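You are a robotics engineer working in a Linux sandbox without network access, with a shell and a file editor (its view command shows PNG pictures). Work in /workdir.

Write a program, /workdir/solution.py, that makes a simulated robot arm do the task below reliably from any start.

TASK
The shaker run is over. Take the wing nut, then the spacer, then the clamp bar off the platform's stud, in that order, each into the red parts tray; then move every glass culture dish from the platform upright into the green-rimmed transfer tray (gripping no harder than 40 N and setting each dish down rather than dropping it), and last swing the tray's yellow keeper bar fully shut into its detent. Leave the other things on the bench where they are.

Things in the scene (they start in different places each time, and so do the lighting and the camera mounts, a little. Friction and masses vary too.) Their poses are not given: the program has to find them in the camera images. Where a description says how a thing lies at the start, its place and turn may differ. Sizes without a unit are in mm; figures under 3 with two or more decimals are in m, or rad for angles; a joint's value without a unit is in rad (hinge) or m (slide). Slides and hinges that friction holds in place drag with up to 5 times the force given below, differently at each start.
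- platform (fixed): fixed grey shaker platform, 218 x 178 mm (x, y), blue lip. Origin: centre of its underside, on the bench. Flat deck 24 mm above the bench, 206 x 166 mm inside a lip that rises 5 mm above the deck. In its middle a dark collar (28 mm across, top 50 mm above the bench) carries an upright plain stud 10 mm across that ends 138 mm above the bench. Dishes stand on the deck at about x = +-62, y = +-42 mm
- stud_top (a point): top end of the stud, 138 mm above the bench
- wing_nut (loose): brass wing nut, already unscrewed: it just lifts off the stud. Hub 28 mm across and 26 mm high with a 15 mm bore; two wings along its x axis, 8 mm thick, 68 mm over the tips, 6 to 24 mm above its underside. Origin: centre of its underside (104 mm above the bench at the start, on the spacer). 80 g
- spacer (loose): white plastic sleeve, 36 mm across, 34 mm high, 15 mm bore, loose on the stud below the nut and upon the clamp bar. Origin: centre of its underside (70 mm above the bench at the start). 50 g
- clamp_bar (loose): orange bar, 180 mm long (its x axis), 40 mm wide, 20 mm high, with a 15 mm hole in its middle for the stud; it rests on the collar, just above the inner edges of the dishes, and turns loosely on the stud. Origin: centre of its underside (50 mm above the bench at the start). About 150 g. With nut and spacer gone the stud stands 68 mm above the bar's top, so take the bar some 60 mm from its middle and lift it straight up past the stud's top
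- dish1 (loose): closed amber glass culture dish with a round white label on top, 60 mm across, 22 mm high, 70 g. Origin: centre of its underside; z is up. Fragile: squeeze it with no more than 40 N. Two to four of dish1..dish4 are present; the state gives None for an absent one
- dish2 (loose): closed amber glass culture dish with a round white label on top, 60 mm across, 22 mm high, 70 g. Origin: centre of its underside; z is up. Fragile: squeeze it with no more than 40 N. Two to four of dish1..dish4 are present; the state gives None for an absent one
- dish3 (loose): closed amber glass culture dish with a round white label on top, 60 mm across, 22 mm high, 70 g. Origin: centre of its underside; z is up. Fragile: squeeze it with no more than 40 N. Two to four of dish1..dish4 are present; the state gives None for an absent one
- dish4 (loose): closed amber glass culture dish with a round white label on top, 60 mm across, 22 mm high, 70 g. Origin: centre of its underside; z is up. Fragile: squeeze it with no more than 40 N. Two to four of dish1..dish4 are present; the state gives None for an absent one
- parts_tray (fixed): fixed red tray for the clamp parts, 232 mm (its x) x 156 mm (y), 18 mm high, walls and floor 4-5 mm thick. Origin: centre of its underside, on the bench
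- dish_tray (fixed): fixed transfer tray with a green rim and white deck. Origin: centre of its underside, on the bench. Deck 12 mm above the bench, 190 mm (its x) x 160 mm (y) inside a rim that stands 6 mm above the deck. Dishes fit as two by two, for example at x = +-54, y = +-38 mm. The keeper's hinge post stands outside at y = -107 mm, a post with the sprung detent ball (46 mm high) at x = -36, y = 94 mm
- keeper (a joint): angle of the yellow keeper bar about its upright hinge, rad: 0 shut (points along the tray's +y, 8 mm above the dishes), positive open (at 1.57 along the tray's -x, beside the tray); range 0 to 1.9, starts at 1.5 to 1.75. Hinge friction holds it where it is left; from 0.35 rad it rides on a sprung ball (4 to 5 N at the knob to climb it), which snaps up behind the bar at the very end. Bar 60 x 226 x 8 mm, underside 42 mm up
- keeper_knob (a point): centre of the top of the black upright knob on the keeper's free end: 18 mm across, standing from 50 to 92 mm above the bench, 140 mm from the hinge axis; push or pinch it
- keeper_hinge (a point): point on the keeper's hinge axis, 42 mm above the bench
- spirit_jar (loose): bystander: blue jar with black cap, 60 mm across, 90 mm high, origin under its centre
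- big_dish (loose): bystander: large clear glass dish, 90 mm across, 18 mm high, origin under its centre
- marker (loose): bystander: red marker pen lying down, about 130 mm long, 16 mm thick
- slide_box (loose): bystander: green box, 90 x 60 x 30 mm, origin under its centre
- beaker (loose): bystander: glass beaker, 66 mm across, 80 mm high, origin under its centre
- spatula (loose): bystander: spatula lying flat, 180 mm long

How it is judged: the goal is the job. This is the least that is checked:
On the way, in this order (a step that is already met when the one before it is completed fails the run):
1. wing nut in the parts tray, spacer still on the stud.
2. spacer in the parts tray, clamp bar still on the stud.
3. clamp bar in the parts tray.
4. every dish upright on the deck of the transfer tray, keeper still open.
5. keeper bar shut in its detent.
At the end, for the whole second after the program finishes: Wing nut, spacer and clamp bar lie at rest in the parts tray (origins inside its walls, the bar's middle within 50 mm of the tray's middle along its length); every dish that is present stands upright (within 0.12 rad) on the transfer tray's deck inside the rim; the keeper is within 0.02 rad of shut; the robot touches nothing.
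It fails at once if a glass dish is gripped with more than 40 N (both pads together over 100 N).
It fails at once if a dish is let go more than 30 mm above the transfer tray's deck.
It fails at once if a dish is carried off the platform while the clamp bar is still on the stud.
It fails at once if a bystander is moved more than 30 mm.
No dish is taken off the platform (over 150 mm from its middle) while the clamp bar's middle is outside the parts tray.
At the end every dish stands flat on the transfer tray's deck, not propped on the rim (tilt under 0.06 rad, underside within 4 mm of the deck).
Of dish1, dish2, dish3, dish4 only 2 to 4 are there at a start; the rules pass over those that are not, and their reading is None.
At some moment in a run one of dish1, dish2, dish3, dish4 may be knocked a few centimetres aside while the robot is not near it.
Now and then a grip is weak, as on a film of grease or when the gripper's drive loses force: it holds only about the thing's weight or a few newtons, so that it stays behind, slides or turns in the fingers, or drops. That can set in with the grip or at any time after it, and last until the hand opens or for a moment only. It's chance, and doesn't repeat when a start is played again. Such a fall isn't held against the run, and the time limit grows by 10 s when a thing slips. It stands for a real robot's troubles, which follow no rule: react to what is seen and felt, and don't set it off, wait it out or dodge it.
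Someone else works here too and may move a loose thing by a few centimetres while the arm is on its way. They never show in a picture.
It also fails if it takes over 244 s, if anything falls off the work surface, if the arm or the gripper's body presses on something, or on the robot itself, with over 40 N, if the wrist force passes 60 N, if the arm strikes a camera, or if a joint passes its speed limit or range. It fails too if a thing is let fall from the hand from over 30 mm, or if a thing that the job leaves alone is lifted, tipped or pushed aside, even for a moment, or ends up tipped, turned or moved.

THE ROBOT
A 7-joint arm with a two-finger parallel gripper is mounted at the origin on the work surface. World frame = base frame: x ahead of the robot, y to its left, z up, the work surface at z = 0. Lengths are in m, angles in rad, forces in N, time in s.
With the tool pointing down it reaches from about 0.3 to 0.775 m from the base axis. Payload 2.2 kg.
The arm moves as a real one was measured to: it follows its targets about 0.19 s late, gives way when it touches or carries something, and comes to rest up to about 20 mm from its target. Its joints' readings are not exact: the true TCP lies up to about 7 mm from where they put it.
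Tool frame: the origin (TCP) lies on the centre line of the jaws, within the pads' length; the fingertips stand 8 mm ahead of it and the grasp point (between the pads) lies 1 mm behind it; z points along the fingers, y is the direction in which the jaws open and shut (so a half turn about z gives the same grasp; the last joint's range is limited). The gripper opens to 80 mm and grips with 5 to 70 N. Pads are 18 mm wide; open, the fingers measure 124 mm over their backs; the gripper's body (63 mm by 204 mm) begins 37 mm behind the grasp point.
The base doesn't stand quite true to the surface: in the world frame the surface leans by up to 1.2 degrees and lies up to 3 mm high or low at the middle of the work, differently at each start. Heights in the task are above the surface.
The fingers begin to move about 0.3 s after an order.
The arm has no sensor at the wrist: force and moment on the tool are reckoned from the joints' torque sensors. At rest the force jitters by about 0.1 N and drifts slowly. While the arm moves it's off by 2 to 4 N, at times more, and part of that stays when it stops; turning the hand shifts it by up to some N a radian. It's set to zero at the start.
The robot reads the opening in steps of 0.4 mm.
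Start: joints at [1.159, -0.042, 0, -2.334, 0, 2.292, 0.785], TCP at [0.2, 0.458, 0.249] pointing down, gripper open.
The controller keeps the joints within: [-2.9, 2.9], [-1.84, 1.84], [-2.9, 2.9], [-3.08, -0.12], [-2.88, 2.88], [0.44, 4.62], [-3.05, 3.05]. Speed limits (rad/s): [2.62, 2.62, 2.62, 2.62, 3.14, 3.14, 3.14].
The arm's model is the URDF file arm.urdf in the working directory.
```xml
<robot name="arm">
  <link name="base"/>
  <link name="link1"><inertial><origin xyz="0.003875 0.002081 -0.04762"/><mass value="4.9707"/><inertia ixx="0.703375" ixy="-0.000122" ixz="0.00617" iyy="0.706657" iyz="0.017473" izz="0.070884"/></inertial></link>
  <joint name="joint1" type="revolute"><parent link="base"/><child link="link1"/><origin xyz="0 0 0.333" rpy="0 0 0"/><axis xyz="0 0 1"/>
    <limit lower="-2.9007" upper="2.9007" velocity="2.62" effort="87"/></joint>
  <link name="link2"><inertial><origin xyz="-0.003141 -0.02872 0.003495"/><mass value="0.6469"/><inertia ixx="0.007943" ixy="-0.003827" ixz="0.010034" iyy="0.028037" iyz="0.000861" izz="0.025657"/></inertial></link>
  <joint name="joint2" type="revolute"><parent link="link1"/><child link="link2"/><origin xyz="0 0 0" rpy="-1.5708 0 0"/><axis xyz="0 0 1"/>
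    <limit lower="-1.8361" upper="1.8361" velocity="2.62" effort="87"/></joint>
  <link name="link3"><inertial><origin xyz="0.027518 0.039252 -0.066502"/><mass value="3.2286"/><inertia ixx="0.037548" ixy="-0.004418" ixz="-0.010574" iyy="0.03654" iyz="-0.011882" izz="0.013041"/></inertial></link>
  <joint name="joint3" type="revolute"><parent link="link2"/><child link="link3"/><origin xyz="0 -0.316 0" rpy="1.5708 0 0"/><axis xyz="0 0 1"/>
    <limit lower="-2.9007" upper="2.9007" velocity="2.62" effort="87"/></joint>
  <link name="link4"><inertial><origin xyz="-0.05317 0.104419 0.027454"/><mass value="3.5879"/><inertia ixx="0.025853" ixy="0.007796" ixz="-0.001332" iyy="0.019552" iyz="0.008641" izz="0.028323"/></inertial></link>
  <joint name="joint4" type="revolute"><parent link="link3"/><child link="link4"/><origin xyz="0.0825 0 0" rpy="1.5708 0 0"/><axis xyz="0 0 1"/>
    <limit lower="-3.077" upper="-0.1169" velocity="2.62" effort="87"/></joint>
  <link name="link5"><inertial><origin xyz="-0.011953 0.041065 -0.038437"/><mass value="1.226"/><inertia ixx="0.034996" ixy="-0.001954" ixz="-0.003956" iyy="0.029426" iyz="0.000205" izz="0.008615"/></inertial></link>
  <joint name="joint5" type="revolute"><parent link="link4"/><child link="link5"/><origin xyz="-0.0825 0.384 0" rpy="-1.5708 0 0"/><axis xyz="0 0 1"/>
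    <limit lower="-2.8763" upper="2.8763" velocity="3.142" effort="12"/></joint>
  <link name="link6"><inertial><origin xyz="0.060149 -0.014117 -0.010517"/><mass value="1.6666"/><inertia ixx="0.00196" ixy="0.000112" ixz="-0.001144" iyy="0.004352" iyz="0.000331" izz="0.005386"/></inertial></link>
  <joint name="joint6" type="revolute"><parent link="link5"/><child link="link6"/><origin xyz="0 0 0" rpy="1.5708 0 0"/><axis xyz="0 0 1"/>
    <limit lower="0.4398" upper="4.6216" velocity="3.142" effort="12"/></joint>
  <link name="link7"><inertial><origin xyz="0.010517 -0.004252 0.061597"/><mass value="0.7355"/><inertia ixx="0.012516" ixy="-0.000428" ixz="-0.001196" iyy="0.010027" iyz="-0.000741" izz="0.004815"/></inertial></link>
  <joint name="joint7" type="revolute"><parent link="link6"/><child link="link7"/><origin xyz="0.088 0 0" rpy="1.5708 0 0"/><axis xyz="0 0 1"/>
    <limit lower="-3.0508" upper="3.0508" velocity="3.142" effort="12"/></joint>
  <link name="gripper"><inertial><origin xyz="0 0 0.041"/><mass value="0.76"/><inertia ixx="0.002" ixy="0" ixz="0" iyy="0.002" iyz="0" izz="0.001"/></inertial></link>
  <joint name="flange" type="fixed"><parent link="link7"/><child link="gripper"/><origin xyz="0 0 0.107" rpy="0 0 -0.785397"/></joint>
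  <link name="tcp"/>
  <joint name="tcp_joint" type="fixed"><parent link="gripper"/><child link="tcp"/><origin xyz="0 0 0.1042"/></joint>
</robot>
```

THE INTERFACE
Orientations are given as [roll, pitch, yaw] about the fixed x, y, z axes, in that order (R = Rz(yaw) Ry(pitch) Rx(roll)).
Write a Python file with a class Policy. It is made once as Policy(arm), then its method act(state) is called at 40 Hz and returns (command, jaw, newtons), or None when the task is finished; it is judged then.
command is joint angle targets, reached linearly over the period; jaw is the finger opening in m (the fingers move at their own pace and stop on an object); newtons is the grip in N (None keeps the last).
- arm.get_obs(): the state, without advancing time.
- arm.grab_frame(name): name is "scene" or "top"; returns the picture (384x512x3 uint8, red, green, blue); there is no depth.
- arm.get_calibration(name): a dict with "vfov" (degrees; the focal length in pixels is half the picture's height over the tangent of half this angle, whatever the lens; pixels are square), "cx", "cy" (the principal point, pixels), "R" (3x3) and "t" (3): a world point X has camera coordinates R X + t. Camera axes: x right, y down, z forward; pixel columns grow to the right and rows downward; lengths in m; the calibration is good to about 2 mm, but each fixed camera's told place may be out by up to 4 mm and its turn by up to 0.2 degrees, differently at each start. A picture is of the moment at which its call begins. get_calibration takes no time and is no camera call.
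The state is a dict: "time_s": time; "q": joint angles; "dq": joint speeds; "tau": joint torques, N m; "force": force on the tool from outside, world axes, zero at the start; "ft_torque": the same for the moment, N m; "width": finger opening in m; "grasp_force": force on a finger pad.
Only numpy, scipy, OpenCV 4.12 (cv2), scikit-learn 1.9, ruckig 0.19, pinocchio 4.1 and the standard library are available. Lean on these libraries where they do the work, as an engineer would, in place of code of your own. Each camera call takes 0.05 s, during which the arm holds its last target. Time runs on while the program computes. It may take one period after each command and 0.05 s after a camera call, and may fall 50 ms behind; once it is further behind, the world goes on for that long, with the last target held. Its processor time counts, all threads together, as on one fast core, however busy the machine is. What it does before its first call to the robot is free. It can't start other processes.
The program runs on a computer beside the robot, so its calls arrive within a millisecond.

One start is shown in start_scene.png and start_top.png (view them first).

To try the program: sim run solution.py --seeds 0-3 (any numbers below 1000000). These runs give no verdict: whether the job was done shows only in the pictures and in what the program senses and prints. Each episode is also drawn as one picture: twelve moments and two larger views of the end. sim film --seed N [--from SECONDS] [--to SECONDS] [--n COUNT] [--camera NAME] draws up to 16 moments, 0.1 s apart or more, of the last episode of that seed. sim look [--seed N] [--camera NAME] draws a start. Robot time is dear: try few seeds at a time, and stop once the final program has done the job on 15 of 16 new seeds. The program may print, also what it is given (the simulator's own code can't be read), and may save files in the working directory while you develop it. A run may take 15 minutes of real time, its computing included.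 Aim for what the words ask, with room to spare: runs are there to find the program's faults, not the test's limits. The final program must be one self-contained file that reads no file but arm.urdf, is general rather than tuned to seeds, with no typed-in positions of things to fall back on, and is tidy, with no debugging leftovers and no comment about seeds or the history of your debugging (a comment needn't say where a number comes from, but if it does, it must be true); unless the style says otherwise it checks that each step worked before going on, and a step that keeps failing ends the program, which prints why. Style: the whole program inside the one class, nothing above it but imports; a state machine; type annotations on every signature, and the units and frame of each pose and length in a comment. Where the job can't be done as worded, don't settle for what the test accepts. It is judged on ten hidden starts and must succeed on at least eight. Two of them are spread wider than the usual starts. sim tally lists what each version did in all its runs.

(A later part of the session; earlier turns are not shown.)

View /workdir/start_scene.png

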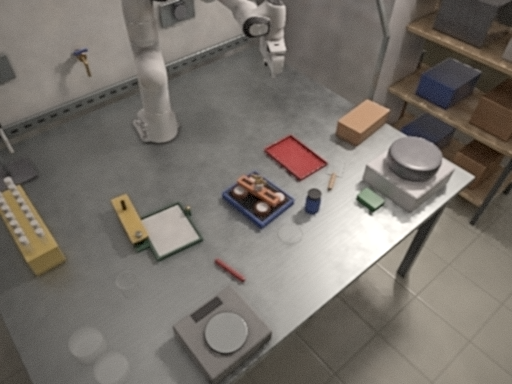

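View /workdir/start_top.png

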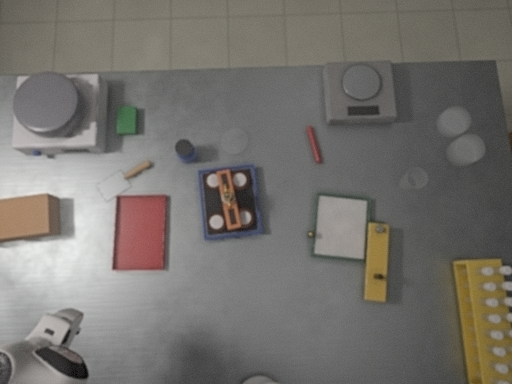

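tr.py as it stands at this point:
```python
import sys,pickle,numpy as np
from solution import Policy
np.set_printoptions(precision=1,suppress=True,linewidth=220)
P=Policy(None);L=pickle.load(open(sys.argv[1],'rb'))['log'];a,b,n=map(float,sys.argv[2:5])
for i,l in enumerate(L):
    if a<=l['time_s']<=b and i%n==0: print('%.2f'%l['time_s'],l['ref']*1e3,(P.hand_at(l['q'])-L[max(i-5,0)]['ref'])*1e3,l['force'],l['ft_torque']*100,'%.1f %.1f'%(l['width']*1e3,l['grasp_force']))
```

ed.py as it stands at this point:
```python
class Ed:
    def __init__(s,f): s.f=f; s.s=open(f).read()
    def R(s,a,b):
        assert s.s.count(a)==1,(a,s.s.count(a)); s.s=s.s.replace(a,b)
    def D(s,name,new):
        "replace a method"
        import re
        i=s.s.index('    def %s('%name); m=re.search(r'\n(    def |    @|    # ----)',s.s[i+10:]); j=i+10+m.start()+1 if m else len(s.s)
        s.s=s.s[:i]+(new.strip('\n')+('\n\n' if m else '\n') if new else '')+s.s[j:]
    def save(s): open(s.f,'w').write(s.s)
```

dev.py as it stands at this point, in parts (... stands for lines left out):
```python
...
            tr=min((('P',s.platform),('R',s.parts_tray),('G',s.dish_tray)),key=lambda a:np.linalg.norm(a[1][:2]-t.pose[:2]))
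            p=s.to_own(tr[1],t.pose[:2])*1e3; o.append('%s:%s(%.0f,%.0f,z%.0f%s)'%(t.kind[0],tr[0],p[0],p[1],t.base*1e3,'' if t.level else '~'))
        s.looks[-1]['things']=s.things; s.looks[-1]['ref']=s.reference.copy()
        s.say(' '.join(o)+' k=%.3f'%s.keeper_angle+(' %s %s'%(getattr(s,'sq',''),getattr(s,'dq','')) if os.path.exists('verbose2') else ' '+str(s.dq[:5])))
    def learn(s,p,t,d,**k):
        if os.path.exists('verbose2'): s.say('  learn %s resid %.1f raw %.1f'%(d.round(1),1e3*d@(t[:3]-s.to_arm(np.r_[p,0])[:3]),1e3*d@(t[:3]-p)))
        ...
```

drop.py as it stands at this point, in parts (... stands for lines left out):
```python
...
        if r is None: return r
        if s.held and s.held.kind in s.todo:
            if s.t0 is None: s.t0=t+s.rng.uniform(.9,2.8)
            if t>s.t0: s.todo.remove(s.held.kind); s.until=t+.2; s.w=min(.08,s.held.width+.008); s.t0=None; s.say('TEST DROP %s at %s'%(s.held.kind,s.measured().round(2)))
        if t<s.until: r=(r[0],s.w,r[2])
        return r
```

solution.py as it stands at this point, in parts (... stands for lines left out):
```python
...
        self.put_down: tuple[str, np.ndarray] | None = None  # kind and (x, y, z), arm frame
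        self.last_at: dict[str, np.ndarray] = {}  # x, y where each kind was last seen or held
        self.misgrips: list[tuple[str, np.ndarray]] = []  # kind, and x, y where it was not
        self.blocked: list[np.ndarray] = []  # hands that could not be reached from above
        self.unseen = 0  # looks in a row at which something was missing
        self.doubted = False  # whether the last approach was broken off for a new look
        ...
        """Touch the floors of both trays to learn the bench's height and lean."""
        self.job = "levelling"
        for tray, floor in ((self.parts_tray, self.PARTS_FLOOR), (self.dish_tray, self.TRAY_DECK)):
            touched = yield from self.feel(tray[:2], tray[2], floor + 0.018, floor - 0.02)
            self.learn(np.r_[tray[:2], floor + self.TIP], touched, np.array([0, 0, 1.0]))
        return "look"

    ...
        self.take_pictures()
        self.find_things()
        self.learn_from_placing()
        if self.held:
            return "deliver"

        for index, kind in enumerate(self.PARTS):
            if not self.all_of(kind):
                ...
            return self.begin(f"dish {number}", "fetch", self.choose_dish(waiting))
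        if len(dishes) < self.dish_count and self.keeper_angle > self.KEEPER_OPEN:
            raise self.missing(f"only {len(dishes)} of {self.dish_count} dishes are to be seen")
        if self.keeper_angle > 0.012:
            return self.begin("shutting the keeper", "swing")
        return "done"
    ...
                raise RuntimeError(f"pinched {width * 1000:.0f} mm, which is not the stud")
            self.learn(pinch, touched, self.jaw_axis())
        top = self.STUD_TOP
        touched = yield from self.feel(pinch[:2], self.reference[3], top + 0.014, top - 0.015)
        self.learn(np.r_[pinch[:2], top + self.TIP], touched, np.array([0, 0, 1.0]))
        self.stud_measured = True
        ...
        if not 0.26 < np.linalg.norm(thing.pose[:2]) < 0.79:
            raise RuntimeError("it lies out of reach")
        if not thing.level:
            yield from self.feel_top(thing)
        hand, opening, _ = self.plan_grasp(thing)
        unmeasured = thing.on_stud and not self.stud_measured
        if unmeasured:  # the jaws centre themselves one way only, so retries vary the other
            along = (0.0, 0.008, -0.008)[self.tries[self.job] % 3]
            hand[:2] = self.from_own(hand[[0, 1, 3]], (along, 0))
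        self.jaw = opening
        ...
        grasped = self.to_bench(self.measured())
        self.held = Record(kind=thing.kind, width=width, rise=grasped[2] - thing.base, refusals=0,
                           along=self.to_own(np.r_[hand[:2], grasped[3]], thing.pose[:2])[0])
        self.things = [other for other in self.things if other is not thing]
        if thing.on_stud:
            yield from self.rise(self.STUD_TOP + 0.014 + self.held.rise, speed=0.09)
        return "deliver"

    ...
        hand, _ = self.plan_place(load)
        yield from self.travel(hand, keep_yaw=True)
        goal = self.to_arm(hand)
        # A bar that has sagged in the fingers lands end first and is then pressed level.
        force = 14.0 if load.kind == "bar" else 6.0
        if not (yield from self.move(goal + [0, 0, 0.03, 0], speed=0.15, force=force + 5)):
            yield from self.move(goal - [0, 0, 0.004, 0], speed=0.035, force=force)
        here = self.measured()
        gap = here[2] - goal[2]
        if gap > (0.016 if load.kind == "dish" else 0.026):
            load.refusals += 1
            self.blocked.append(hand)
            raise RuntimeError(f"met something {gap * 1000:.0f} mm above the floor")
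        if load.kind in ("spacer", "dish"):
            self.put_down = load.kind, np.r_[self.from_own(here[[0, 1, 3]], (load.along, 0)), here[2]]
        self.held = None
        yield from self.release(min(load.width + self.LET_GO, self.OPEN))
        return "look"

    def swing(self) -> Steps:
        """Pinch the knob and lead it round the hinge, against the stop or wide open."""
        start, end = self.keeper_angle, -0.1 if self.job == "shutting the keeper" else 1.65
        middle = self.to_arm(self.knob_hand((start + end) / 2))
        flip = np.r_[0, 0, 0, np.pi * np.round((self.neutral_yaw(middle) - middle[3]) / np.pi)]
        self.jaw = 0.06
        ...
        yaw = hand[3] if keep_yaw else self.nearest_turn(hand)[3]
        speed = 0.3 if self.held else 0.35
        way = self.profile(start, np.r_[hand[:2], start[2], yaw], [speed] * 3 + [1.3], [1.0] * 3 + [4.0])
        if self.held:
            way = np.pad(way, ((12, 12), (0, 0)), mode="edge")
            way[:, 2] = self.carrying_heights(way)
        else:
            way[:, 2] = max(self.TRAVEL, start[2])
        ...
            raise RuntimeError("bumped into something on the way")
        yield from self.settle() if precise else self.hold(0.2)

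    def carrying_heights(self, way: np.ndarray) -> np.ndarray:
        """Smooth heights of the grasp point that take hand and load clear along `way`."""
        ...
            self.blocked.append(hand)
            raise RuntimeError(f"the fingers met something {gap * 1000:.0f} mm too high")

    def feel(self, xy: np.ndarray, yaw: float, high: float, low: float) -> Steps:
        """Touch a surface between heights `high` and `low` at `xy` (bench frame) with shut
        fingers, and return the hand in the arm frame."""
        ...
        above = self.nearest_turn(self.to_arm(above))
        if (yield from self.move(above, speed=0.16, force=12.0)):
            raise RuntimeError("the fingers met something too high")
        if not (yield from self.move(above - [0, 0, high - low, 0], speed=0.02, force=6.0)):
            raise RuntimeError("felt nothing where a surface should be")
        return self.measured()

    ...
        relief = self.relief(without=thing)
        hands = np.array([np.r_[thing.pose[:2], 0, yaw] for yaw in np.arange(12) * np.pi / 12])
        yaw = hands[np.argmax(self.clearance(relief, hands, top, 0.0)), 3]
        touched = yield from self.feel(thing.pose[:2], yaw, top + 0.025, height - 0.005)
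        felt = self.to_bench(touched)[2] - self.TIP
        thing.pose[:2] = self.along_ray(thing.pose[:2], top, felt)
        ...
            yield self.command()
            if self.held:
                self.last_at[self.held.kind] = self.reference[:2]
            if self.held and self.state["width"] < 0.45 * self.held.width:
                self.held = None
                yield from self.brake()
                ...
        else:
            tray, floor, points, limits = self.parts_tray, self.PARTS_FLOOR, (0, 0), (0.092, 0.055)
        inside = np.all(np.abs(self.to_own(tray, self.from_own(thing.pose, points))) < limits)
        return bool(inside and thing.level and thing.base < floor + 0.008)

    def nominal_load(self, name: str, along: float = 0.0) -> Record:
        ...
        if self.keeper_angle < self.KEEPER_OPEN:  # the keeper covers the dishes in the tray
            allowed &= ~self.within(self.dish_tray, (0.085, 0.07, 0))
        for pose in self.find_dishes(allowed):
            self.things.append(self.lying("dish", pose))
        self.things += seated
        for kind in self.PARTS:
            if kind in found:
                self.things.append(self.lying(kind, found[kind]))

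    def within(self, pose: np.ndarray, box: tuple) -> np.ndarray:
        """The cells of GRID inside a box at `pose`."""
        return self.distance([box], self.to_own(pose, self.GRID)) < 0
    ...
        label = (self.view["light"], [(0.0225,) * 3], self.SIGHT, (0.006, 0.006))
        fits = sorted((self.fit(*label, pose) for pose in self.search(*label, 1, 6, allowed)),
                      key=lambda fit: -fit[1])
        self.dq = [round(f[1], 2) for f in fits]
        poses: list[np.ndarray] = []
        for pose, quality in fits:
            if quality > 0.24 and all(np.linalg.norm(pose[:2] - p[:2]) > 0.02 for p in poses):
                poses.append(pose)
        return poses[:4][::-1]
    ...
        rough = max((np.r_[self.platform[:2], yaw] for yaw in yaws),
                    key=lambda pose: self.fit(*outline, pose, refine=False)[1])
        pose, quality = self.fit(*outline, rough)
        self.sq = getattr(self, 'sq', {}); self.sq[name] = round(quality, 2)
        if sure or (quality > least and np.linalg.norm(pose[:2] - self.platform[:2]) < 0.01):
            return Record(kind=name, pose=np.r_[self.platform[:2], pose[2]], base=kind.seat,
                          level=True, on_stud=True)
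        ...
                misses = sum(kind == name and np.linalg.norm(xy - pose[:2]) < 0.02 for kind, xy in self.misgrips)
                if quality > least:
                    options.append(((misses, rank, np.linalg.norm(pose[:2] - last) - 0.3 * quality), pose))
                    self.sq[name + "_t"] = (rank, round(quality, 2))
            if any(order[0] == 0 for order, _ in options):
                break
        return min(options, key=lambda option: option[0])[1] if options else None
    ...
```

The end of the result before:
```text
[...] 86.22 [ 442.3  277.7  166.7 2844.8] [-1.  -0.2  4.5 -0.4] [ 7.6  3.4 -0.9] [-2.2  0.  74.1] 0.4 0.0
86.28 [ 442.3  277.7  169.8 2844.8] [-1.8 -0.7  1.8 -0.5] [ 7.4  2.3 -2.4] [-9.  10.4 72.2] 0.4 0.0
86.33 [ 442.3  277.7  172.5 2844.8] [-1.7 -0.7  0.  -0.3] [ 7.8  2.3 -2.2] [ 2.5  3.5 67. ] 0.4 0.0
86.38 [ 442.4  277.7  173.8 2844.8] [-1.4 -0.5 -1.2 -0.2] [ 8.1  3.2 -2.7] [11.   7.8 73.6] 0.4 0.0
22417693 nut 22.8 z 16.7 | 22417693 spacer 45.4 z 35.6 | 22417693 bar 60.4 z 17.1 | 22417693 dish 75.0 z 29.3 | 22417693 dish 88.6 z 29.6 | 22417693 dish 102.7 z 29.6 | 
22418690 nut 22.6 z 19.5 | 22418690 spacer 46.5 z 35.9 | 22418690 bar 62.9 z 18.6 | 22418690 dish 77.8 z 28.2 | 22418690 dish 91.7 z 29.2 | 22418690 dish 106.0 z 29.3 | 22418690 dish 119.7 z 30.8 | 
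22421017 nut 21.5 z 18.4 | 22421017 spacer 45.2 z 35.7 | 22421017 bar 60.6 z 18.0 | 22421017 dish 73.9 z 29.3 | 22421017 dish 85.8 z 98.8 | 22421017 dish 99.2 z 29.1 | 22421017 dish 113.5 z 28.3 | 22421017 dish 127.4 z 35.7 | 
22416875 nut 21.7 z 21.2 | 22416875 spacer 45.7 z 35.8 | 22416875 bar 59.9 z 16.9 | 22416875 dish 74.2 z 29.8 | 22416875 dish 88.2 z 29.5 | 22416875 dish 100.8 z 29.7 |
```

```bash
cd /workdir; python tr.py data/r22421017.pkl 122 128.4 5 | cut -c1-130
```

```text
122.03 [ 447.   278.4   44.9 2842.5] [ 0.   0.  -0.1 -0.8] [ 9.8  2.9 -0.3] [-4.5 -3.8 83. ] 59.4 28.0
122.15 [ 447.   278.4   44.9 2842.5] [ 0.   0.  -0.1 -0.8] [ 9.8  2.9 -0.3] [-4.4 -4.3 85. ] 59.4 28.0
122.37 [ 447.   278.4   46.2 2841.7] [ 0.   0.  -0.1 -0.8] [ 9.7  2.8 -0.3] [-4.5 -3.5 82.7] 59.4 28.0
122.49 [ 447.2  278.4   58.7 2841.7] [ 0.4  0.3 -0.   0. ] [10.   3.1 -2.5] [-2.  -2.8 85.4] 59.4 28.0
122.62 [ 447.4  278.5   82.4 2841.7] [1.3 0.9 0.9 0. ] [ 7.6  1.7 -3.7] [ 5.6  3.9 62.2] 59.4 28.0
122.74 [ 447.7  278.5  107.1 2841.7] [ 1.5  1.2  3.  -0. ] [ 9.7  2.8 -2.1] [ 6.7  0.8 81.4] 59.4 28.0
122.87 [ 447.9  278.5  124.  2841.7] [ 0.8  0.9  4.7 -0. ] [ 9.4  2.6 -1.2] [ 6.7  2.2 78. ] 59.4 28.0
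122.99 [ 448.   278.5  127.6 2841.7] [-0.4  0.3  2.9 -0.1] [ 8.2  4.3 -0.4] [ 5.7  4.  80.5] 59.4 28.0
123.12 [ 448.   278.5  131.8 2841.6] [-1.  -0.1 -0.2 -0.1] [ 7.9  4.3 -1.7] [ 0.   3.3 80.4] 59.4 28.0
123.24 [ 448.2  278.5  144.3 2841.6] [-1.5 -0.4 -2.5  0.2] [ 8.4  3.2 -2.4] [-2.1 -3.2 76.7] 59.4 28.0
123.37 [ 448.4  278.4  160.5 2841.2] [-0.4  0.2 -0.6  0.3] [ 6.4  1.8 -3.3] [ 6.   2.9 53.8] 59.4 28.0
123.49 [ 449.2  271.6  170.2 2824.4] [ 0.2  0.2  3.4 -0.5] [7.7 3.6 0.3] [ 6.2 -5.  69.5] 59.7 8.9
123.62 [ 451.4  249.6  173.  2770.4] [ 0.3 -2.   4.3 -0.8] [8.9 5.9 0.1] [16.8 -0.3 87.4] 59.4 28.0
123.74 [ 454.9  214.6  173.  2684.3] [-0.1 -6.4  0.9 -8.8] [ 8.5  5.2 -2.1] [21.   3.9 83.4] 59.4 28.0
123.87 [ 458.7  176.9  173.  2591.8] [  0.4 -10.   -2.3 -18.2] [ 8.   1.1 -1.5] [-4.4 -2.6 67.6] 59.4 28.0
123.99 [ 462.5  139.2  172.1 2499.2] [  1.4 -10.4  -2.4 -20.6] [ 6.2  2.5 -2.2] [ 2.1 -1.8 58.8] 59.4 28.0
124.12 [ 466.2  101.6  164.4 2406.7] [  1.3  -8.2  -0.9 -18.9] [7.5 3.  0.7] [-8.9 -4.8 69.8] 59.4 28.0
124.24 [ 469.8   63.9  143.8 2314.1] [  0.6  -6.4  -1.1 -17.5] [6.7 2.9 0.7] [ 0.3 -2.  62.2] 59.4 28.0
124.37 [ 473.2   26.2  115.2 2221.6] [  0.1  -6.4  -3.6 -17.4] [6.4 1.4 0.4] [ 0.1 -0.8 56.5] 59.4 28.0
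124.49 [ 476.7  -11.5   92.2 2129. ] [  0.4  -7.1  -5.7 -17.5] [ 5.4  1.7 -0.9] [-6.7  0.2 47.8] 59.4 28.0
124.62 [ 480.4  -49.2   82.6 2036.5] [  1.   -7.3  -4.4 -17.4] [ 4.5  2.1 -3.3] [ 0.5 -1.8 37.5] 59.4 28.0
124.74 [ 484.2  -86.8   81.  1944. ] [  1.9  -7.1  -0.5 -17.4] [ 4.9  0.  -1.9] [ 1.1 -4.8 41.1] 59.4 28.0
124.87 [ 488.  -124.5   81.  1851.4] [  2.2  -7.    2.7 -17.4] [ 3.9  0.8 -0.6] [-2.6 -2.9 29.7] 59.4 28.0
124.99 [ 491.8 -162.2   81.  1758.9] [  1.2  -6.9   2.7 -17.3] [ 3.4 -0.7  0.2] [-12.1   4.2  30.7] 59.4 28.0
125.12 [ 495.5 -199.8   81.  1666.3] [  0.7  -6.8   1.  -17.3] [ 2.4  1.8 -0.7] [-4.1  1.7 13.8] 59.4 28.0
125.24 [ 499.3 -237.5   81.  1573.8] [  1.   -6.9  -0.2 -17.3] [ 3.1  1.6 -1.2] [-2.8  0.3 15.8] 59.4 28.0
125.37 [ 503.1 -274.9   81.  1481.7] [  1.5  -7.1  -0.1 -17.4] [ 3.3 -0.5 -2.4] [ 4.8 -5.8 25.6] 59.4 28.0
125.49 [ 506.2 -305.3   81.  1407.1] [  1.6  -7.2   0.9 -17. ] [ 1.6 -0.7 -1.6] [-6.9 -5.   7.2] 59.4 28.0
125.62 [ 507.7 -320.5   81.  1369.8] [  0.8  -5.6   1.4 -12.6] [ 2.6 -1.1 -0.5] [-23.9   0.9   8.7] 59.4 28.0
125.74 [ 507.9 -322.9   81.  1363.9] [-0.3 -2.4  0.8 -4.5] [ 1.2  0.7 -0.4] [-22.1   3.6  -9.2] 59.4 28.0
125.87 [ 507.9 -322.9   81.  1363.9] [-0.4  0.3  0.2  1.2] [ 2.   1.5 -0.8] [-0.6  0.6  3.3] 59.4 28.0
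125.99 [ 507.9 -322.9   80.9 1363.9] [-0.2  0.5  0.2  1.7] [ 2.2  1.  -0.8] [-4.   1.2  6.6] 59.4 28.0
126.12 [ 507.9 -322.9   80.8 1363.9] [-0.2  0.5  0.2  1.7] [ 2.5  1.5 -1.1] [ 0.1 -0.1  7.7] 59.4 28.0
126.24 [ 507.7 -322.9   74.8 1363.9] [-0.3  0.6  0.   1.7] [ 2.4  1.2 -0.4] [-2.8 -1.   4.9] 59.4 28.0
126.37 [ 507.4 -322.9   65.  1363.9] [-0.9  1.1 -1.3  1.7] [ 2.5  0.8 -0.6] [-0.5 -0.6 10.3] 59.4 28.0
126.49 [ 507.4 -322.9   62.9 1363.9] [-0.8  1.3 -1.9  1.7] [ 1.8  0.8 -2.6] [-2.2  0.6  6.6] 59.4 28.0
126.62 [ 507.4 -322.9   60.9 1363.9] [-0.2  0.9 -0.8  1.7] [ 1.3  0.6 -1. ] [-3.7 -0.4  2.3] 59.4 28.0
126.74 [ 507.4 -322.9   56.5 1363.9] [ 0.2  0.7 -0.1  1.7] [ 1.2  0.8 -0.9] [-2.4 -0.5  1.5] 59.4 28.0
126.87 [ 507.4 -322.9   52.1 1363.9] [0.  0.8 0.  1.7] [-0.2 -0.3 -0.9] [-1.9  1.   0.9] 59.4 28.0
126.99 [ 507.4 -322.9   47.8 1363.9] [-0.1  0.9 -0.6  1.7] [-0.4  0.1 -1.6] [ 2.3 -3.4 -1.8] 59.4 28.0
127.12 [ 507.4 -322.9   43.4 1363.9] [-0.1  0.8 -1.   1.5] [ 1.3 -0.3 -0.9] [-2.6  1.3 10.1] 59.4 28.0
127.24 [ 507.4 -322.9   39.  1363.9] [ 0.1  0.5 -1.   1.3] [0.2 0.9 0.2] [-8.9  9.2 -4.9] 59.4 28.0
127.37 [ 507.7 -322.6   39.4 1365.2] [0.7 0.  0.6 1.2] [2.2 0.5 1.5] [-8.4  8.   8.1] 59.4 28.0
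127.49 [ 507.7 -322.6   39.4 1365.2] [ 0.9 -0.6  0.3 -0.1] [1.7 1.2 0.9] [-6.2  6.   1.4] 59.4 28.0
127.62 [ 507.7 -322.6   39.4 1365.2] [ 0.9 -0.6  0.3 -0.1] [1.6 1.1 0.7] [-1.2  5.8  2.4] 59.4 28.0
127.74 [ 507.7 -322.6   39.4 1365.2] [ 0.9 -0.6  0.3 -0.1] [1.5 1.2 0.6] [-2.5  4.4  0.4] 59.4 28.0
127.87 [ 507.7 -322.6   39.4 1365.2] [ 0.9 -0.6  0.3 -0.1] [ 1.6  1.  -1. ] [ 3.3 -3.   3.7] 67.7 0.0
127.99 [ 507.7 -322.6   39.4 1365.2] [ 0.9 -0.6  0.3 -0.1] [ 2.   0.8 -0.9] [ 2.8 -6.5  5.5] 73.1 0.0
128.12 [ 508.6 -323.3   40.3 1365.1] [ 0.9 -0.6  0.3 -0.1] [ 2.   0.7 -1.1] [ 2.9 -3.1  8.9] 73.5 0.0
128.24 [ 508.7 -323.3   49.8 1365.1] [ 0.2 -0.2  0.2 -0. ] [ 1.4  0.4 -2.7] [ 6.3 -6.8  6.3] 73.5 0.0
128.37 [ 509.  -323.2   72.2 1365.1] [ 1.3 -0.9  2.1  0. ] [ 3.   0.3 -3.7] [  7.6 -11.2  15.3] 73.5 0.0
```

```bash
cd /workdir; python - <<'E'
from ed import Ed
e=Ed('solution.py');R,D=e.R,e.D
R("self.keeper_angle > 0.012","self.keeper_angle > 0.018")
R("quality > 0.24 and","quality > 0.19 and")
R('''        self.dq = [round(f[1], 2) for f in fits]
''','')
R('''        self.sq = getattr(self, 'sq', {}); self.sq[name] = round(quality, 2)
''','')
R('''                    self.sq[name + "_t"] = (rank, round(quality, 2))
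''','')
R('''        start, end = self.keeper_angle, -0.1 if self.job == "shutting the keeper" else 1.65
''','''        past_stop = -0.1 if self.tries["begun shutting the keeper"] == 1 else -0.2
        start, end = self.keeper_angle, past_stop if self.job == "shutting the keeper" else 1.65
''')
R('''            touched = yield from self.feel(tray[:2], tray[2], floor + 0.018, floor - 0.02)
''','''            touched = yield from self.feel(tray[:2], tray[2] + np.pi / 2, floor + 0.02, floor - 0.03)
''')
R("top + 0.014, top - 0.015)","top + 0.014, top - 0.025)")
R("top + 0.025, height - 0.005)","top + 0.03, height - 0.015)")
R('''        if not (yield from self.move(above - [0, 0, high - low, 0], speed=0.02, force=6.0)):
''','''        if not (yield from self.press(above - [0, 0, high - low, 0], speed=0.025, force=6.0)):
''')
R('''    def feel(self,''','''    def press(self, goal: np.ndarray, speed: float, force: float) -> Steps:
        """Go down towards a hand in the arm frame; True once two touches in a row agree."""
        last = np.inf
        while (yield from self.move(goal, speed, force)):
            if last - self.reference[2] < 0.001:
                return True
            last = self.reference[2]
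        return False

    def feel(self,''')
R('''            yield from self.feel_top(thing)
''','''            yield from self.feel_top(thing)
            if thing.kind == "dish" and self.is_home(thing):
                self.lying_flat.append(thing.pose[:2])
                return "look"
''')
R("thing.base < floor + 0.008","thing.base < floor + 0.004")
R('''        # A bar that has sagged in the fingers lands end first and is then pressed level.
        force = 14.0 if load.kind == "bar" else 6.0
        if not (yield from self.move(goal + [0, 0, 0.03, 0], speed=0.15, force=force + 5)):
            yield from self.move(goal - [0, 0, 0.004, 0], speed=0.035, force=force)
        here = self.measured()
        gap = here[2] - goal[2]
        if gap > (0.016 if load.kind == "dish" else 0.026):
            load.refusals += 1
            self.blocked.append(hand)
            raise RuntimeError(f"met something {gap * 1000:.0f} mm above the floor")
''','''        newtons, force = self.newtons, 10.0 if load.kind == "bar" else 5.0
        early = yield from self.move(goal + [0, 0, 0.03, 0], speed=0.15, force=11.0)
        if early and load.kind == "bar":  # it has sagged and landed end first: let it turn level
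            self.newtons = 12.0
        yield from self.press(goal - [0, 0, 0.006, 0], speed=0.035, force=force)

        # A load that has slid in the fingers touches down early. A part that does so at place
        # after place is hanging askew, and stands on the floor all the same.
        here = self.measured()
        gap = here[2] - goal[2]
        if gap > (0.016 if load.kind == "dish" else 0.026 if load.refusals < 2 else 0.06):
            load.refusals += 1
            self.blocked.append(hand)
            self.newtons = newtons
            raise RuntimeError(f"met something {gap * 1000:.0f} mm above the floor")
''')
R('''        if load.kind in ("spacer", "dish"):
            self.put_down = load.kind, np.r_[self.from_own(here[[0, 1, 3]], (load.along, 0)), here[2]]
''','''        centre = np.r_[self.from_own(here[[0, 1, 3]], (load.along, 0)), here[2:]]
        self.last_at[load.kind] = centre[:2]
        if load.kind in ("spacer", "dish"):
            self.put_down = load.kind, centre[:3]
        if load.kind == "dish":
            self.lying_flat.append(self.to_bench(centre)[:2])
''')
R('''        self.blocked: list''','''        self.lying_flat: list[np.ndarray] = []  # x, y of dishes that are known to stand flat
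        self.blocked: list''')
R('''        self.things = [other for other in self.things if other is not thing]
''','''        self.things = [other for other in self.things if other is not thing]
        self.lying_flat = [xy for xy in self.lying_flat if np.linalg.norm(xy - thing.pose[:2]) > 0.015]
''')
R('''            self.things.append(self.lying("dish", pose))
        self.things += seated
''','''            self.things.append(self.lying("dish", pose))
        if self.stage < len(self.PARTS):
            self.lying_flat = [dish.pose[:2] for dish in self.things]
        for dish in self.things:  # one in a new place may lean on another or lie on top of it
            dish.level &= any(np.linalg.norm(xy - dish.pose[:2]) < 0.009 for xy in self.lying_flat)
        self.things += seated
''')
R('''self.state["width"] < 0.45 * self.held.width''','''self.state["width"] < 0.004''')
R('''        if self.held:
            way = np.pad(way, ((12, 12), (0, 0)), mode="edge")
            way[:, 2] = self.carrying_heights(way)
''','''        if self.held:
            way = self.low_route(np.pad(way, ((12, 12), (0, 0)), mode="edge"))
''')
D('carrying_heights','''
    def low_route(self, way: np.ndarray) -> np.ndarray:
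        """The straight `way` (hands, one per period), bent round what is tall near its start and
        given the lowest smooth heights that take hand and load clear."""
        load, relief = self.held, self.relief()
        span = way[-1, :2] - way[0, :2]
        share = np.linalg.norm(way[:, :2] - way[0, :2], axis=1) / max(np.linalg.norm(span), 1e-6)
        bend = np.outer(share * (1 - share) ** 4, [-span[1], span[0], 0, 0])
        amounts = np.array([0.0] if load.kind == "bar" else [0.0, -0.6, 0.6, -1.2, 1.2, -1.8, 1.8])
        routes = way + amounts[:, None, None] * bend
        hands = routes.reshape(-1, 4)
        heights = np.full(len(hands), 0.165 + load.rise)
        # The bar stays high, since it may sag in the fingers.
        for underside in (0.152,) if load.kind == "bar" else (0.152, 0.125, 0.105, 0.085, 0.06):
            z = underside + load.rise
            heights[self.clearance(relief, hands, z - 0.01, load.width, load) > 0.015] = z
        heights = ndimage.maximum_filter1d(heights.reshape(len(routes), -1), 29, mode="nearest")
        for _ in range(2):
            heights = ndimage.uniform_filter1d(heights, 15, mode="nearest")
        routes[..., 2] = heights
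        reach = np.linalg.norm(routes[..., :2], axis=2)
        beyond = np.maximum(reach - 0.74, 0.3 - reach).clip(min=0).max(axis=1)
        return routes[np.argmin(heights.mean(axis=1) + 0.003 * np.abs(amounts) + beyond)]
''')
e.save()
e=Ed('dev.py');e.R("else ' '+str(s.dq[:5])","else ''");e.save()
E
cat > drop.py <<'E'
# development only: lets things fall on purpose and spoils one estimate, to exercise the recovery
import sys; sys.path.insert(0,'/workdir')
import dev,numpy as np,os
class Policy(dev.Policy):
    def __init__(s,arm):
        super().__init__(arm); s.todo=open('dropkinds').read().split(); s.t0=None; s.until=-1; s.rng=np.random.default_rng(); s.spoil='spoil' in s.todo
    def fetch(s):
        if s.spoil and s.job=='dish 2':
            s.spoil=False; a=s.rng.uniform(0,6.28); d=s.rng.uniform(.015,.03)*np.array([np.cos(a),np.sin(a)]); s.target.pose[:2]+=d; s.say('TEST spoil %s'%d.round(3))
        return (yield from super().fetch())
    def act(s,st):
        r=super().act(st); t=st['time_s']
        if r is None: return r
        if not s.held: s.t0=None
        if s.held and s.held.kind in s.todo and s.job!='dish 1':
            if s.t0 is None: s.t0=t+s.rng.uniform(1.3,3.6)
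            if t>s.t0: s.todo.remove(s.held.kind); s.until=t+.2; s.w=min(.08,s.held.width+.008); s.t0=1e9; s.say('TEST DROP %s at %s'%(s.held.kind,s.measured().round(2)))
        if t<s.until: r=(r[0],s.w,r[2])
        return r
E
rm verbose; echo "bar dish dish spoil" > dropkinds; sim run drop.py --seeds 12-15 | cut -c1-200
```

```text
seed 12: ran (145.95 s, 9.62 s of it while the program computed)
  peaks (forces smoothed over 0.04 s; joint_speed as a share of its limit): {'wrist_N': 11.13, 'joint_speed': 0.78}; upsets: ['dish2 knocked at 13.6 s']
  printed:
    [ 13.7 s] d:P(-45,45,z24) d:P(-60,-40,z24) d:P(59,-42,z24) b:P(0,0,z50) n:P(0,0,z104) s:P(0,0,z70) k=1.580
    [ 27.4 s] d:P(-60,-40,z24) d:P(1,45,z24) d:P(58,-42,z24) b:P(0,0,z50) s:P(0,0,z70) n:R(-62,28,z4) k=1.580
    [ 52.0 s] d:P(-60,-41,z24) d:P(1,46,z24) d:P(59,-42,z24) b:P(0,0,z50) n:R(-62,28,z4) s:R(23,40,z4) k=1.580
    [ 52.0 s]   placed miss [-2.2 -2.4]
    [ 57.5 s]   sc 6.3  grip bar w=39.8 f=8.4 shift [-0.  -0.1 -0.1 -0.1]
    [ 57.5 s] bar: the grip is weak, gripping again
    [ 63.0 s] TEST DROP bar at [0.61 0.1  0.17 2.32]
    [ 64.3 s] bar: it slipped out of the fingers
    [ 66.2 s] d:P(1,44,z24) d:P(59,-41,z24) d:P(62,42,z24) d:P(-60,-40,z24) n:R(-62,28,z4) s:R(22,43,z4) b:R(14,-5,z4) k=1.580
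    [ 80.9 s] d:G(-49,38,z12) d:P(1,44,z24) d:P(58,-41,z24) d:P(62,42,z24) n:R(-62,28,z4) s:R(22,43,z4) b:R(15,-5,z4) k=1.580
    [ 80.9 s]   placed miss [-0.7  0. ]
    [ 80.9 s] TEST spoil [-0.027 -0.004]
    [ 86.2 s] dish 2: the fingers met something 14 mm too high
    [ 88.9 s] d:G(-49,38,z12) d:P(1,44,z24) d:P(62,42,z24) d:P(60,-41,z24) n:R(-62,28,z4) s:R(22,43,z4) b:R(14,-5,z4) k=1.579
    [ 98.8 s] TEST DROP dish at [ 0.58 -0.31  0.06  1.34]
    [103.3 s] d:G(-49,39,z12) d:G(53,39,z12) d:P(1,44,z24) d:P(62,42,z24) n:R(-62,28,z4) s:R(22,43,z4) b:R(14,-5,z4) k=1.580
    [103.3 s]   placed miss [0.3 0.3]
    [111.2 s] TEST DROP dish at [ 0.72 -0.05  0.09  2.93]
    [112.6 s] dish 3: it slipped out of the fingers
    [115.0 s] d:G(-49,38,z12) d:G(53,39,z12) d:P(1,44,z24) n:R(-61,28,z4) s:R(22,43,z4) b:R(15,-5,z4) k=1.580
    [129.7 s] d:G(-49,38,z12) d:G(53,39,z12) d:G(-50,-34,z12) n:R(-62,28,z4) s:R(22,43,z4) b:R(14,-5,z4) k=1.580
    [129.7 s]   placed miss [-0.3 -0.5]
    [129.7 s] searching: only 3 of 4 dishes are to be seen
    [132.3 s] d:G(-49,38,z12) d:G(53,39,z12) d:G(-50,-34,z12) n:R(-62,28,z4) s:R(22,43,z4) b:R(14,-5,z4) k=1.580
    [132.3 s] searching: only 3 of 4 dishes are to be seen
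    [135.2 s] d:G(-49,38,z12) d:G(53,39,z12) d:G(-50,-34,z12) n:R(-62,28,z4) s:R(22,43,z4) b:R(14,-5,z4) k=1.579
    [135.2 s] searching: only 3 of 4 dishes are to be seen
    [138.1 s] d:G(-49,38,z12) d:G(53,39,z12) d:G(-50,-34,z12) n:R(-62,28,z4) s:R(22,43,z4) b:R(14,-5,z4) k=1.580
    [138.1 s] searching: only 3 of 4 dishes are to be seen
    [140.9 s] d:G(-49,38,z12) d:G(53,39,z12) d:G(-50,-34,z12) n:R(-62,28,z4) s:R(22,43,z4) b:R(14,-5,z4) k=1.580
    [140.9 s] searching: only 3 of 4 dishes are to be seen
    [143.8 s] d:G(-49,38,z12) d:G(53,39,z12) d:G(-50,-34,z12) n:R(-62,28,z4) s:R(22,43,z4) b:R(15,-5,z4) k=1.580
    [143.8 s] searching: only 3 of 4 dishes are to be seen
    [143.8 s] giving up, searching failed 6 times: only 3 of 4 dishes are to be seen
    data/r22461499.pkl skew [  3.1  -0.7   3.9  -4.8  -4.    6.3   2.9  17.2 -11.2]
seed 13: ran (180.07 s, 8.97 s of it while the program computed)
  peaks (forces smoothed over 0.04 s; joint_speed as a share of its limit): {'wrist_N': 26.6, 'joint_speed': 0.63}; upsets: ['dish1 knocked at 44.6 s']
  printed:
    [ 14.1 s] d:P(-64,48,z24) d:P(64,-43,z24) d:P(66,42,z24) d:P(-59,-46,z24) b:P(0,0,z50) n:P(0,0,z104) s:P(0,0,z70) k=1.618
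    [ 26.7 s] d:P(-64,48,z24) d:P(64,-43,z24) d:P(66,42,z24) d:P(-59,-46,z24) b:P(0,0,z50) s:P(0,0,z70) n:R(67,26,z4) k=1.618
    [ 50.4 s] d:P(-64,48,z24) d:P(63,-54,z24) d:P(-59,-46,z24) b:P(0,0,z50) n:R(66,26,z4) s:R(-27,43,z4) k=1.618
    [ 50.4 s]   placed miss [ 1.6 -2.4]
    [ 58.7 s] TEST DROP bar at [ 0.55  0.26  0.17 -0.16]
    [ 60.0 s] bar: it slipped out of the fingers
    [ 62.2 s] d:P(63,-53,z24) d:P(-59,-46,z24) d:P(68,17,z24) d:P(-65,46,z24) n:R(67,26,z4) s:R(-27,43,z4) b:R(-9,-35,z4) k=1.618
    [ 76.2 s] d:G(-48,39,z12) d:P(63,-53,z24) d:P(68,17,z24) d:P(-64,46,z24) n:R(67,26,z4) s:R(-27,43,z4) b:R(-9,-35,z4) k=1.618
    [ 76.2 s]   placed miss [ 2.5 -0.7]
    [ 76.2 s] TEST spoil [0.009 0.015]
    [ 81.0 s] dish 2: the fingers met something 14 mm too high
    [ 83.4 s] d:G(-48,39,z12) d:P(63,-53,z24) d:P(68,17,z24) d:P(-66,45,z24) n:R(67,26,z4) s:R(-27,43,z4) b:R(-9,-36,z4) k=1.617
    [ 91.5 s] TEST DROP dish at [ 0.67 -0.15  0.08  1.8 ]
    [ 93.0 s] dish 2: it slipped out of the fingers
    [ 95.8 s] d:G(-48,39,z12) d:G(64,46,z12~) d:P(63,-53,z24) d:P(68,17,z24) n:R(67,26,z4) s:R(-27,43,z4) b:R(-9,-35,z4) k=1.618
    [109.0 s] TEST DROP dish at [ 0.72 -0.21  0.08  2.19]
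    [110.5 s] dish 2: it slipped out of the fingers
    [113.2 s] d:G(-48,39,z12) d:G(60,48,z12~) d:P(63,-53,z24) d:P(68,17,z24) n:R(67,26,z4) s:R(-27,43,z4) b:R(-9,-35,z4) k=1.618
    [133.1 s] d:G(-48,39,z12) d:G(53,40,z12) d:P(63,-53,z24) d:P(68,17,z24) n:R(67,26,z4) s:R(-27,43,z4) b:R(-8,-35,z4) k=1.617
    [133.1 s]   placed miss [1.1 0.3]
    [139.0 s]   sc 12.6  grip dish 3 w=59.7 f=4.6 shift [-0.  -0.  -0.1  0. ]
    [139.0 s] dish 3: the grip is weak, gripping again
    [148.9 s] d:G(-48,39,z12) d:G(-49,-33,z12) d:G(53,39,z12) d:P(63,-53,z24) n:R(67,26,z4) s:R(-27,43,z4) b:R(-9,-35,z4) k=1.618
    [148.9 s]   placed miss [ 1.2 -0.1]
    [163.2 s] d:G(-48,39,z12) d:G(50,-29,z12) d:G(-49,-33,z12) d:G(53,40,z12) n:R(67,26,z4) s:R(-27,43,z4) b:R(-9,-35,z4) k=1.617
    [163.2 s]   placed miss [1.2 3.9]
    [177.9 s] n:R(67,26,z4) s:R(-27,43,z4) b:R(-9,-36,z4) k=-0.004
    [177.9 s] done: 4 dishes moved, keeper at -0.004 rad
    data/r22464008.pkl skew [ 1.3 -5.3  3.4 -3.5 -1.9  6.1  4.9 -8.9  3. ]
seed 14: ran (159.48 s, 8.26 s of it while the program computed)
  peaks (forces smoothed over 0.04 s; joint_speed as a share of its limit): {'wrist_N': 25.47, 'joint_speed': 0.69}; upsets: ['dish4 knocked at 43.3 s']
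  printed:
    [ 13.8 s] d:P(68,46,z24) d:P(-63,-41,z24) d:P(-54,45,z24) d:P(70,-45,z24) b:P(0,0,z50) n:P(0,0,z104) s:P(0,0,z70) k=1.676
    [ 25.7 s] d:P(68,46,z24) d:P(-63,-41,z24) d:P(-54,45,z24) d:P(70,-45,z24) b:P(0,0,z50) s:P(0,0,z70) n:R(-59,28,z4) k=1.675
    [ 48.8 s] d:P(-63,-41,z24) d:P(-54,45,z24) d:P(70,-44,z24) d:P(63,52,z24) b:P(0,0,z50) n:R(-59,27,z4) s:R(26,40,z4) k=1.675
    [ 48.8 s]   placed miss [ 1.5 -2.2]
    [ 55.9 s]   place room 5.0
    [ 57.8 s] TEST DROP bar at [0.48 0.36 0.16 3.21]
    [ 59.0 s] bar: it slipped out of the fingers
    [ 61.4 s] d:P(63,52,z24) d:P(70,-43,z24) d:P(-54,43,z24) d:P(-63,-40,z24) n:R(-59,28,z4) s:R(26,40,z4) b:R(7,-36,z4) k=1.675
    [ 76.1 s] d:G(-46,39,z12) d:P(70,-43,z24) d:P(-54,43,z24) d:P(-63,-40,z24) n:R(-59,28,z4) s:R(26,40,z4) b:R(7,-37,z4) k=1.675
    [ 76.1 s]   placed miss [2.8 0.4]
    [ 76.1 s] TEST spoil [-0.024  0.015]
    [ 82.1 s]   sc 13.0  grip dish 2 w=42.7 f=21.4 shift [-1.9 -4.8 -0.3 -6.9]
    [ 83.0 s] dish 2: gripped 43 mm instead of 60
    [ 85.5 s] d:G(-46,39,z12) d:P(76,-39,z24) d:P(-54,43,z24) d:P(-63,-40,z24) n:R(-59,28,z4) s:R(26,40,z4) b:R(7,-37,z4) k=1.676
    [ 95.6 s] TEST DROP dish at [ 0.51 -0.17  0.06  1.53]
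    [100.3 s] d:G(-46,39,z12) d:G(54,40,z12) d:P(-54,43,z24) d:P(-63,-40,z24) n:R(-59,28,z4) s:R(26,40,z4) b:R(7,-37,z4) k=1.675
    [100.3 s]   placed miss [1.5 1.5]
    [107.7 s] TEST DROP dish at [ 0.4  -0.24  0.08  1.53]
    [109.2 s] dish 3: it slipped out of the fingers
    [112.0 s] d:G(-46,39,z12) d:G(54,40,z12) d:G(-66,-30,z12~) d:P(-63,-40,z24) n:R(-59,28,z4) s:R(26,40,z4) b:R(7,-37,z4) k=1.676
    [129.6 s] d:G(-46,39,z12) d:G(54,40,z12) d:G(-49,-34,z12) d:P(-63,-40,z24) n:R(-59,28,z4) s:R(26,40,z4) b:R(7,-36,z4) k=1.675
    [129.6 s]   placed miss [ 0.8 -0.9]
    [142.9 s] d:G(-46,39,z12) d:G(53,-31,z12) d:G(54,40,z12) d:G(-49,-34,z12) n:R(-59,28,z4) s:R(26,40,z4) b:R(7,-37,z4) k=1.675
    [142.9 s]   placed miss [0.8 2.2]
    [157.3 s] n:R(-59,28,z4) s:R(26,40,z4) b:R(7,-37,z4) k=-0.012
    [157.3 s] done: 4 dishes moved, keeper at -0.012 rad
    data/r22462093.pkl skew [ 6.2  0.8  6.1 -4.3 -3.8  6.4  1.1 -2.9 -7.8]
seed 15: ran (168.13 s, 8.68 s of it while the program computed)
  peaks (forces smoothed over 0.04 s; joint_speed as a share of its limit): {'wrist_N': 24.57, 'joint_speed': 0.66}; upsets: ['dish4 knocked at 43.8 s']
  printed:
    [ 13.6 s] d:P(60,-42,z24) d:P(-65,-41,z24) d:P(58,43,z24) b:P(0,0,z50) n:P(0,0,z104) s:P(0,0,z70) k=1.742
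    [ 25.9 s] d:P(60,-42,z24) d:P(-64,-41,z24) d:P(58,43,z24) b:P(0,0,z50) s:P(0,0,z70) n:R(-62,26,z4) k=1.742
    [ 49.8 s] d:P(60,-42,z24) d:P(-70,-36,z24) d:P(58,43,z24) b:P(0,0,z50) n:R(-62,26,z4) s:R(26,42,z4) k=1.743
    [ 49.8 s]   placed miss [1.3 0.4]
    [ 57.8 s] TEST DROP bar at [0.53 0.08 0.17 1.41]
    [ 59.0 s] bar: it slipped out of the fingers
    [ 61.0 s] d:P(60,-42,z24) d:P(-70,-36,z24) d:P(58,42,z24) n:R(-72,23,z4) s:R(30,41,z4) b:R(-28,11,z18~) k=1.742
    [ 70.8 s] bar: it has moved since the last picture
    [ 73.0 s] d:P(60,-42,z24) d:P(-70,-36,z24) d:P(58,42,z24) n:R(-73,18,z4) s:R(46,33,z4) b:R(-17,9,z4) k=1.742
    [ 87.3 s] d:P(60,-43,z24) d:P(-70,-36,z24) d:P(58,42,z24) n:R(-72,18,z4) s:R(47,31,z4) b:R(8,-23,z4) k=1.743
    [101.6 s] d:G(-49,45,z12) d:P(60,-42,z24) d:P(58,42,z24) n:R(-72,18,z4) s:R(47,31,z4) b:R(8,-24,z4) k=1.742
    [101.6 s]   placed miss [0.9 6.1]
    [101.6 s] TEST spoil [-0.024  0.011]
    [107.8 s] dish 2: gripped 53 mm instead of 60
    [110.6 s] d:G(-49,45,z12) d:P(61,-34,z24) d:P(58,42,z24) n:R(-72,18,z4) s:R(47,31,z4) b:R(8,-24,z4) k=1.742
    [118.1 s] TEST DROP dish at [ 0.63 -0.24  0.08  1.48]
    [119.6 s] dish 2: it slipped out of the fingers
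    [122.2 s] d:G(47,45,z12~) d:G(-49,45,z12) d:P(61,-34,z24) n:R(-72,18,z4) s:R(47,31,z4) b:R(8,-24,z4) k=1.742
    [130.9 s] d:G(49,44,z12) d:G(-49,45,z12) d:P(61,-34,z24) n:R(-72,18,z4) s:R(47,31,z4) b:R(8,-24,z4) k=1.742
    [139.5 s] TEST DROP dish at [ 0.52 -0.27  0.08  1.59]
    [140.9 s] dish 3: it slipped out of the fingers
    [143.4 s] d:G(49,44,z12) d:G(-59,-29,z12~) d:G(-49,45,z12) n:R(-72,18,z4) s:R(47,31,z4) b:R(8,-24,z4) k=1.742
    [152.1 s] d:G(49,44,z12) d:G(-57,-29,z12) d:G(-49,45,z12) n:R(-72,18,z4) s:R(47,31,z4) b:R(8,-24,z4) k=1.743
    [166.0 s] n:R(-72,18,z4) s:R(47,31,z4) b:R(8,-24,z4) k=-0.006
    [166.0 s] done: 3 dishes moved, keeper at -0.006 rad
    data/r22463869.pkl skew [ 6.1 -2.2  7.8 -6.8  3.6  8.3  0.8 -4.  11.4]
seed 12 drawn, picture: /workdir/pics/film_46_12.png
seed 13 drawn, picture: /workdir/pics/film_46_13.png
seed 14 drawn, picture: /workdir/pics/film_46_14.png
seed 15 drawn, picture: /workdir/pics/film_46_15.png
4 run
```

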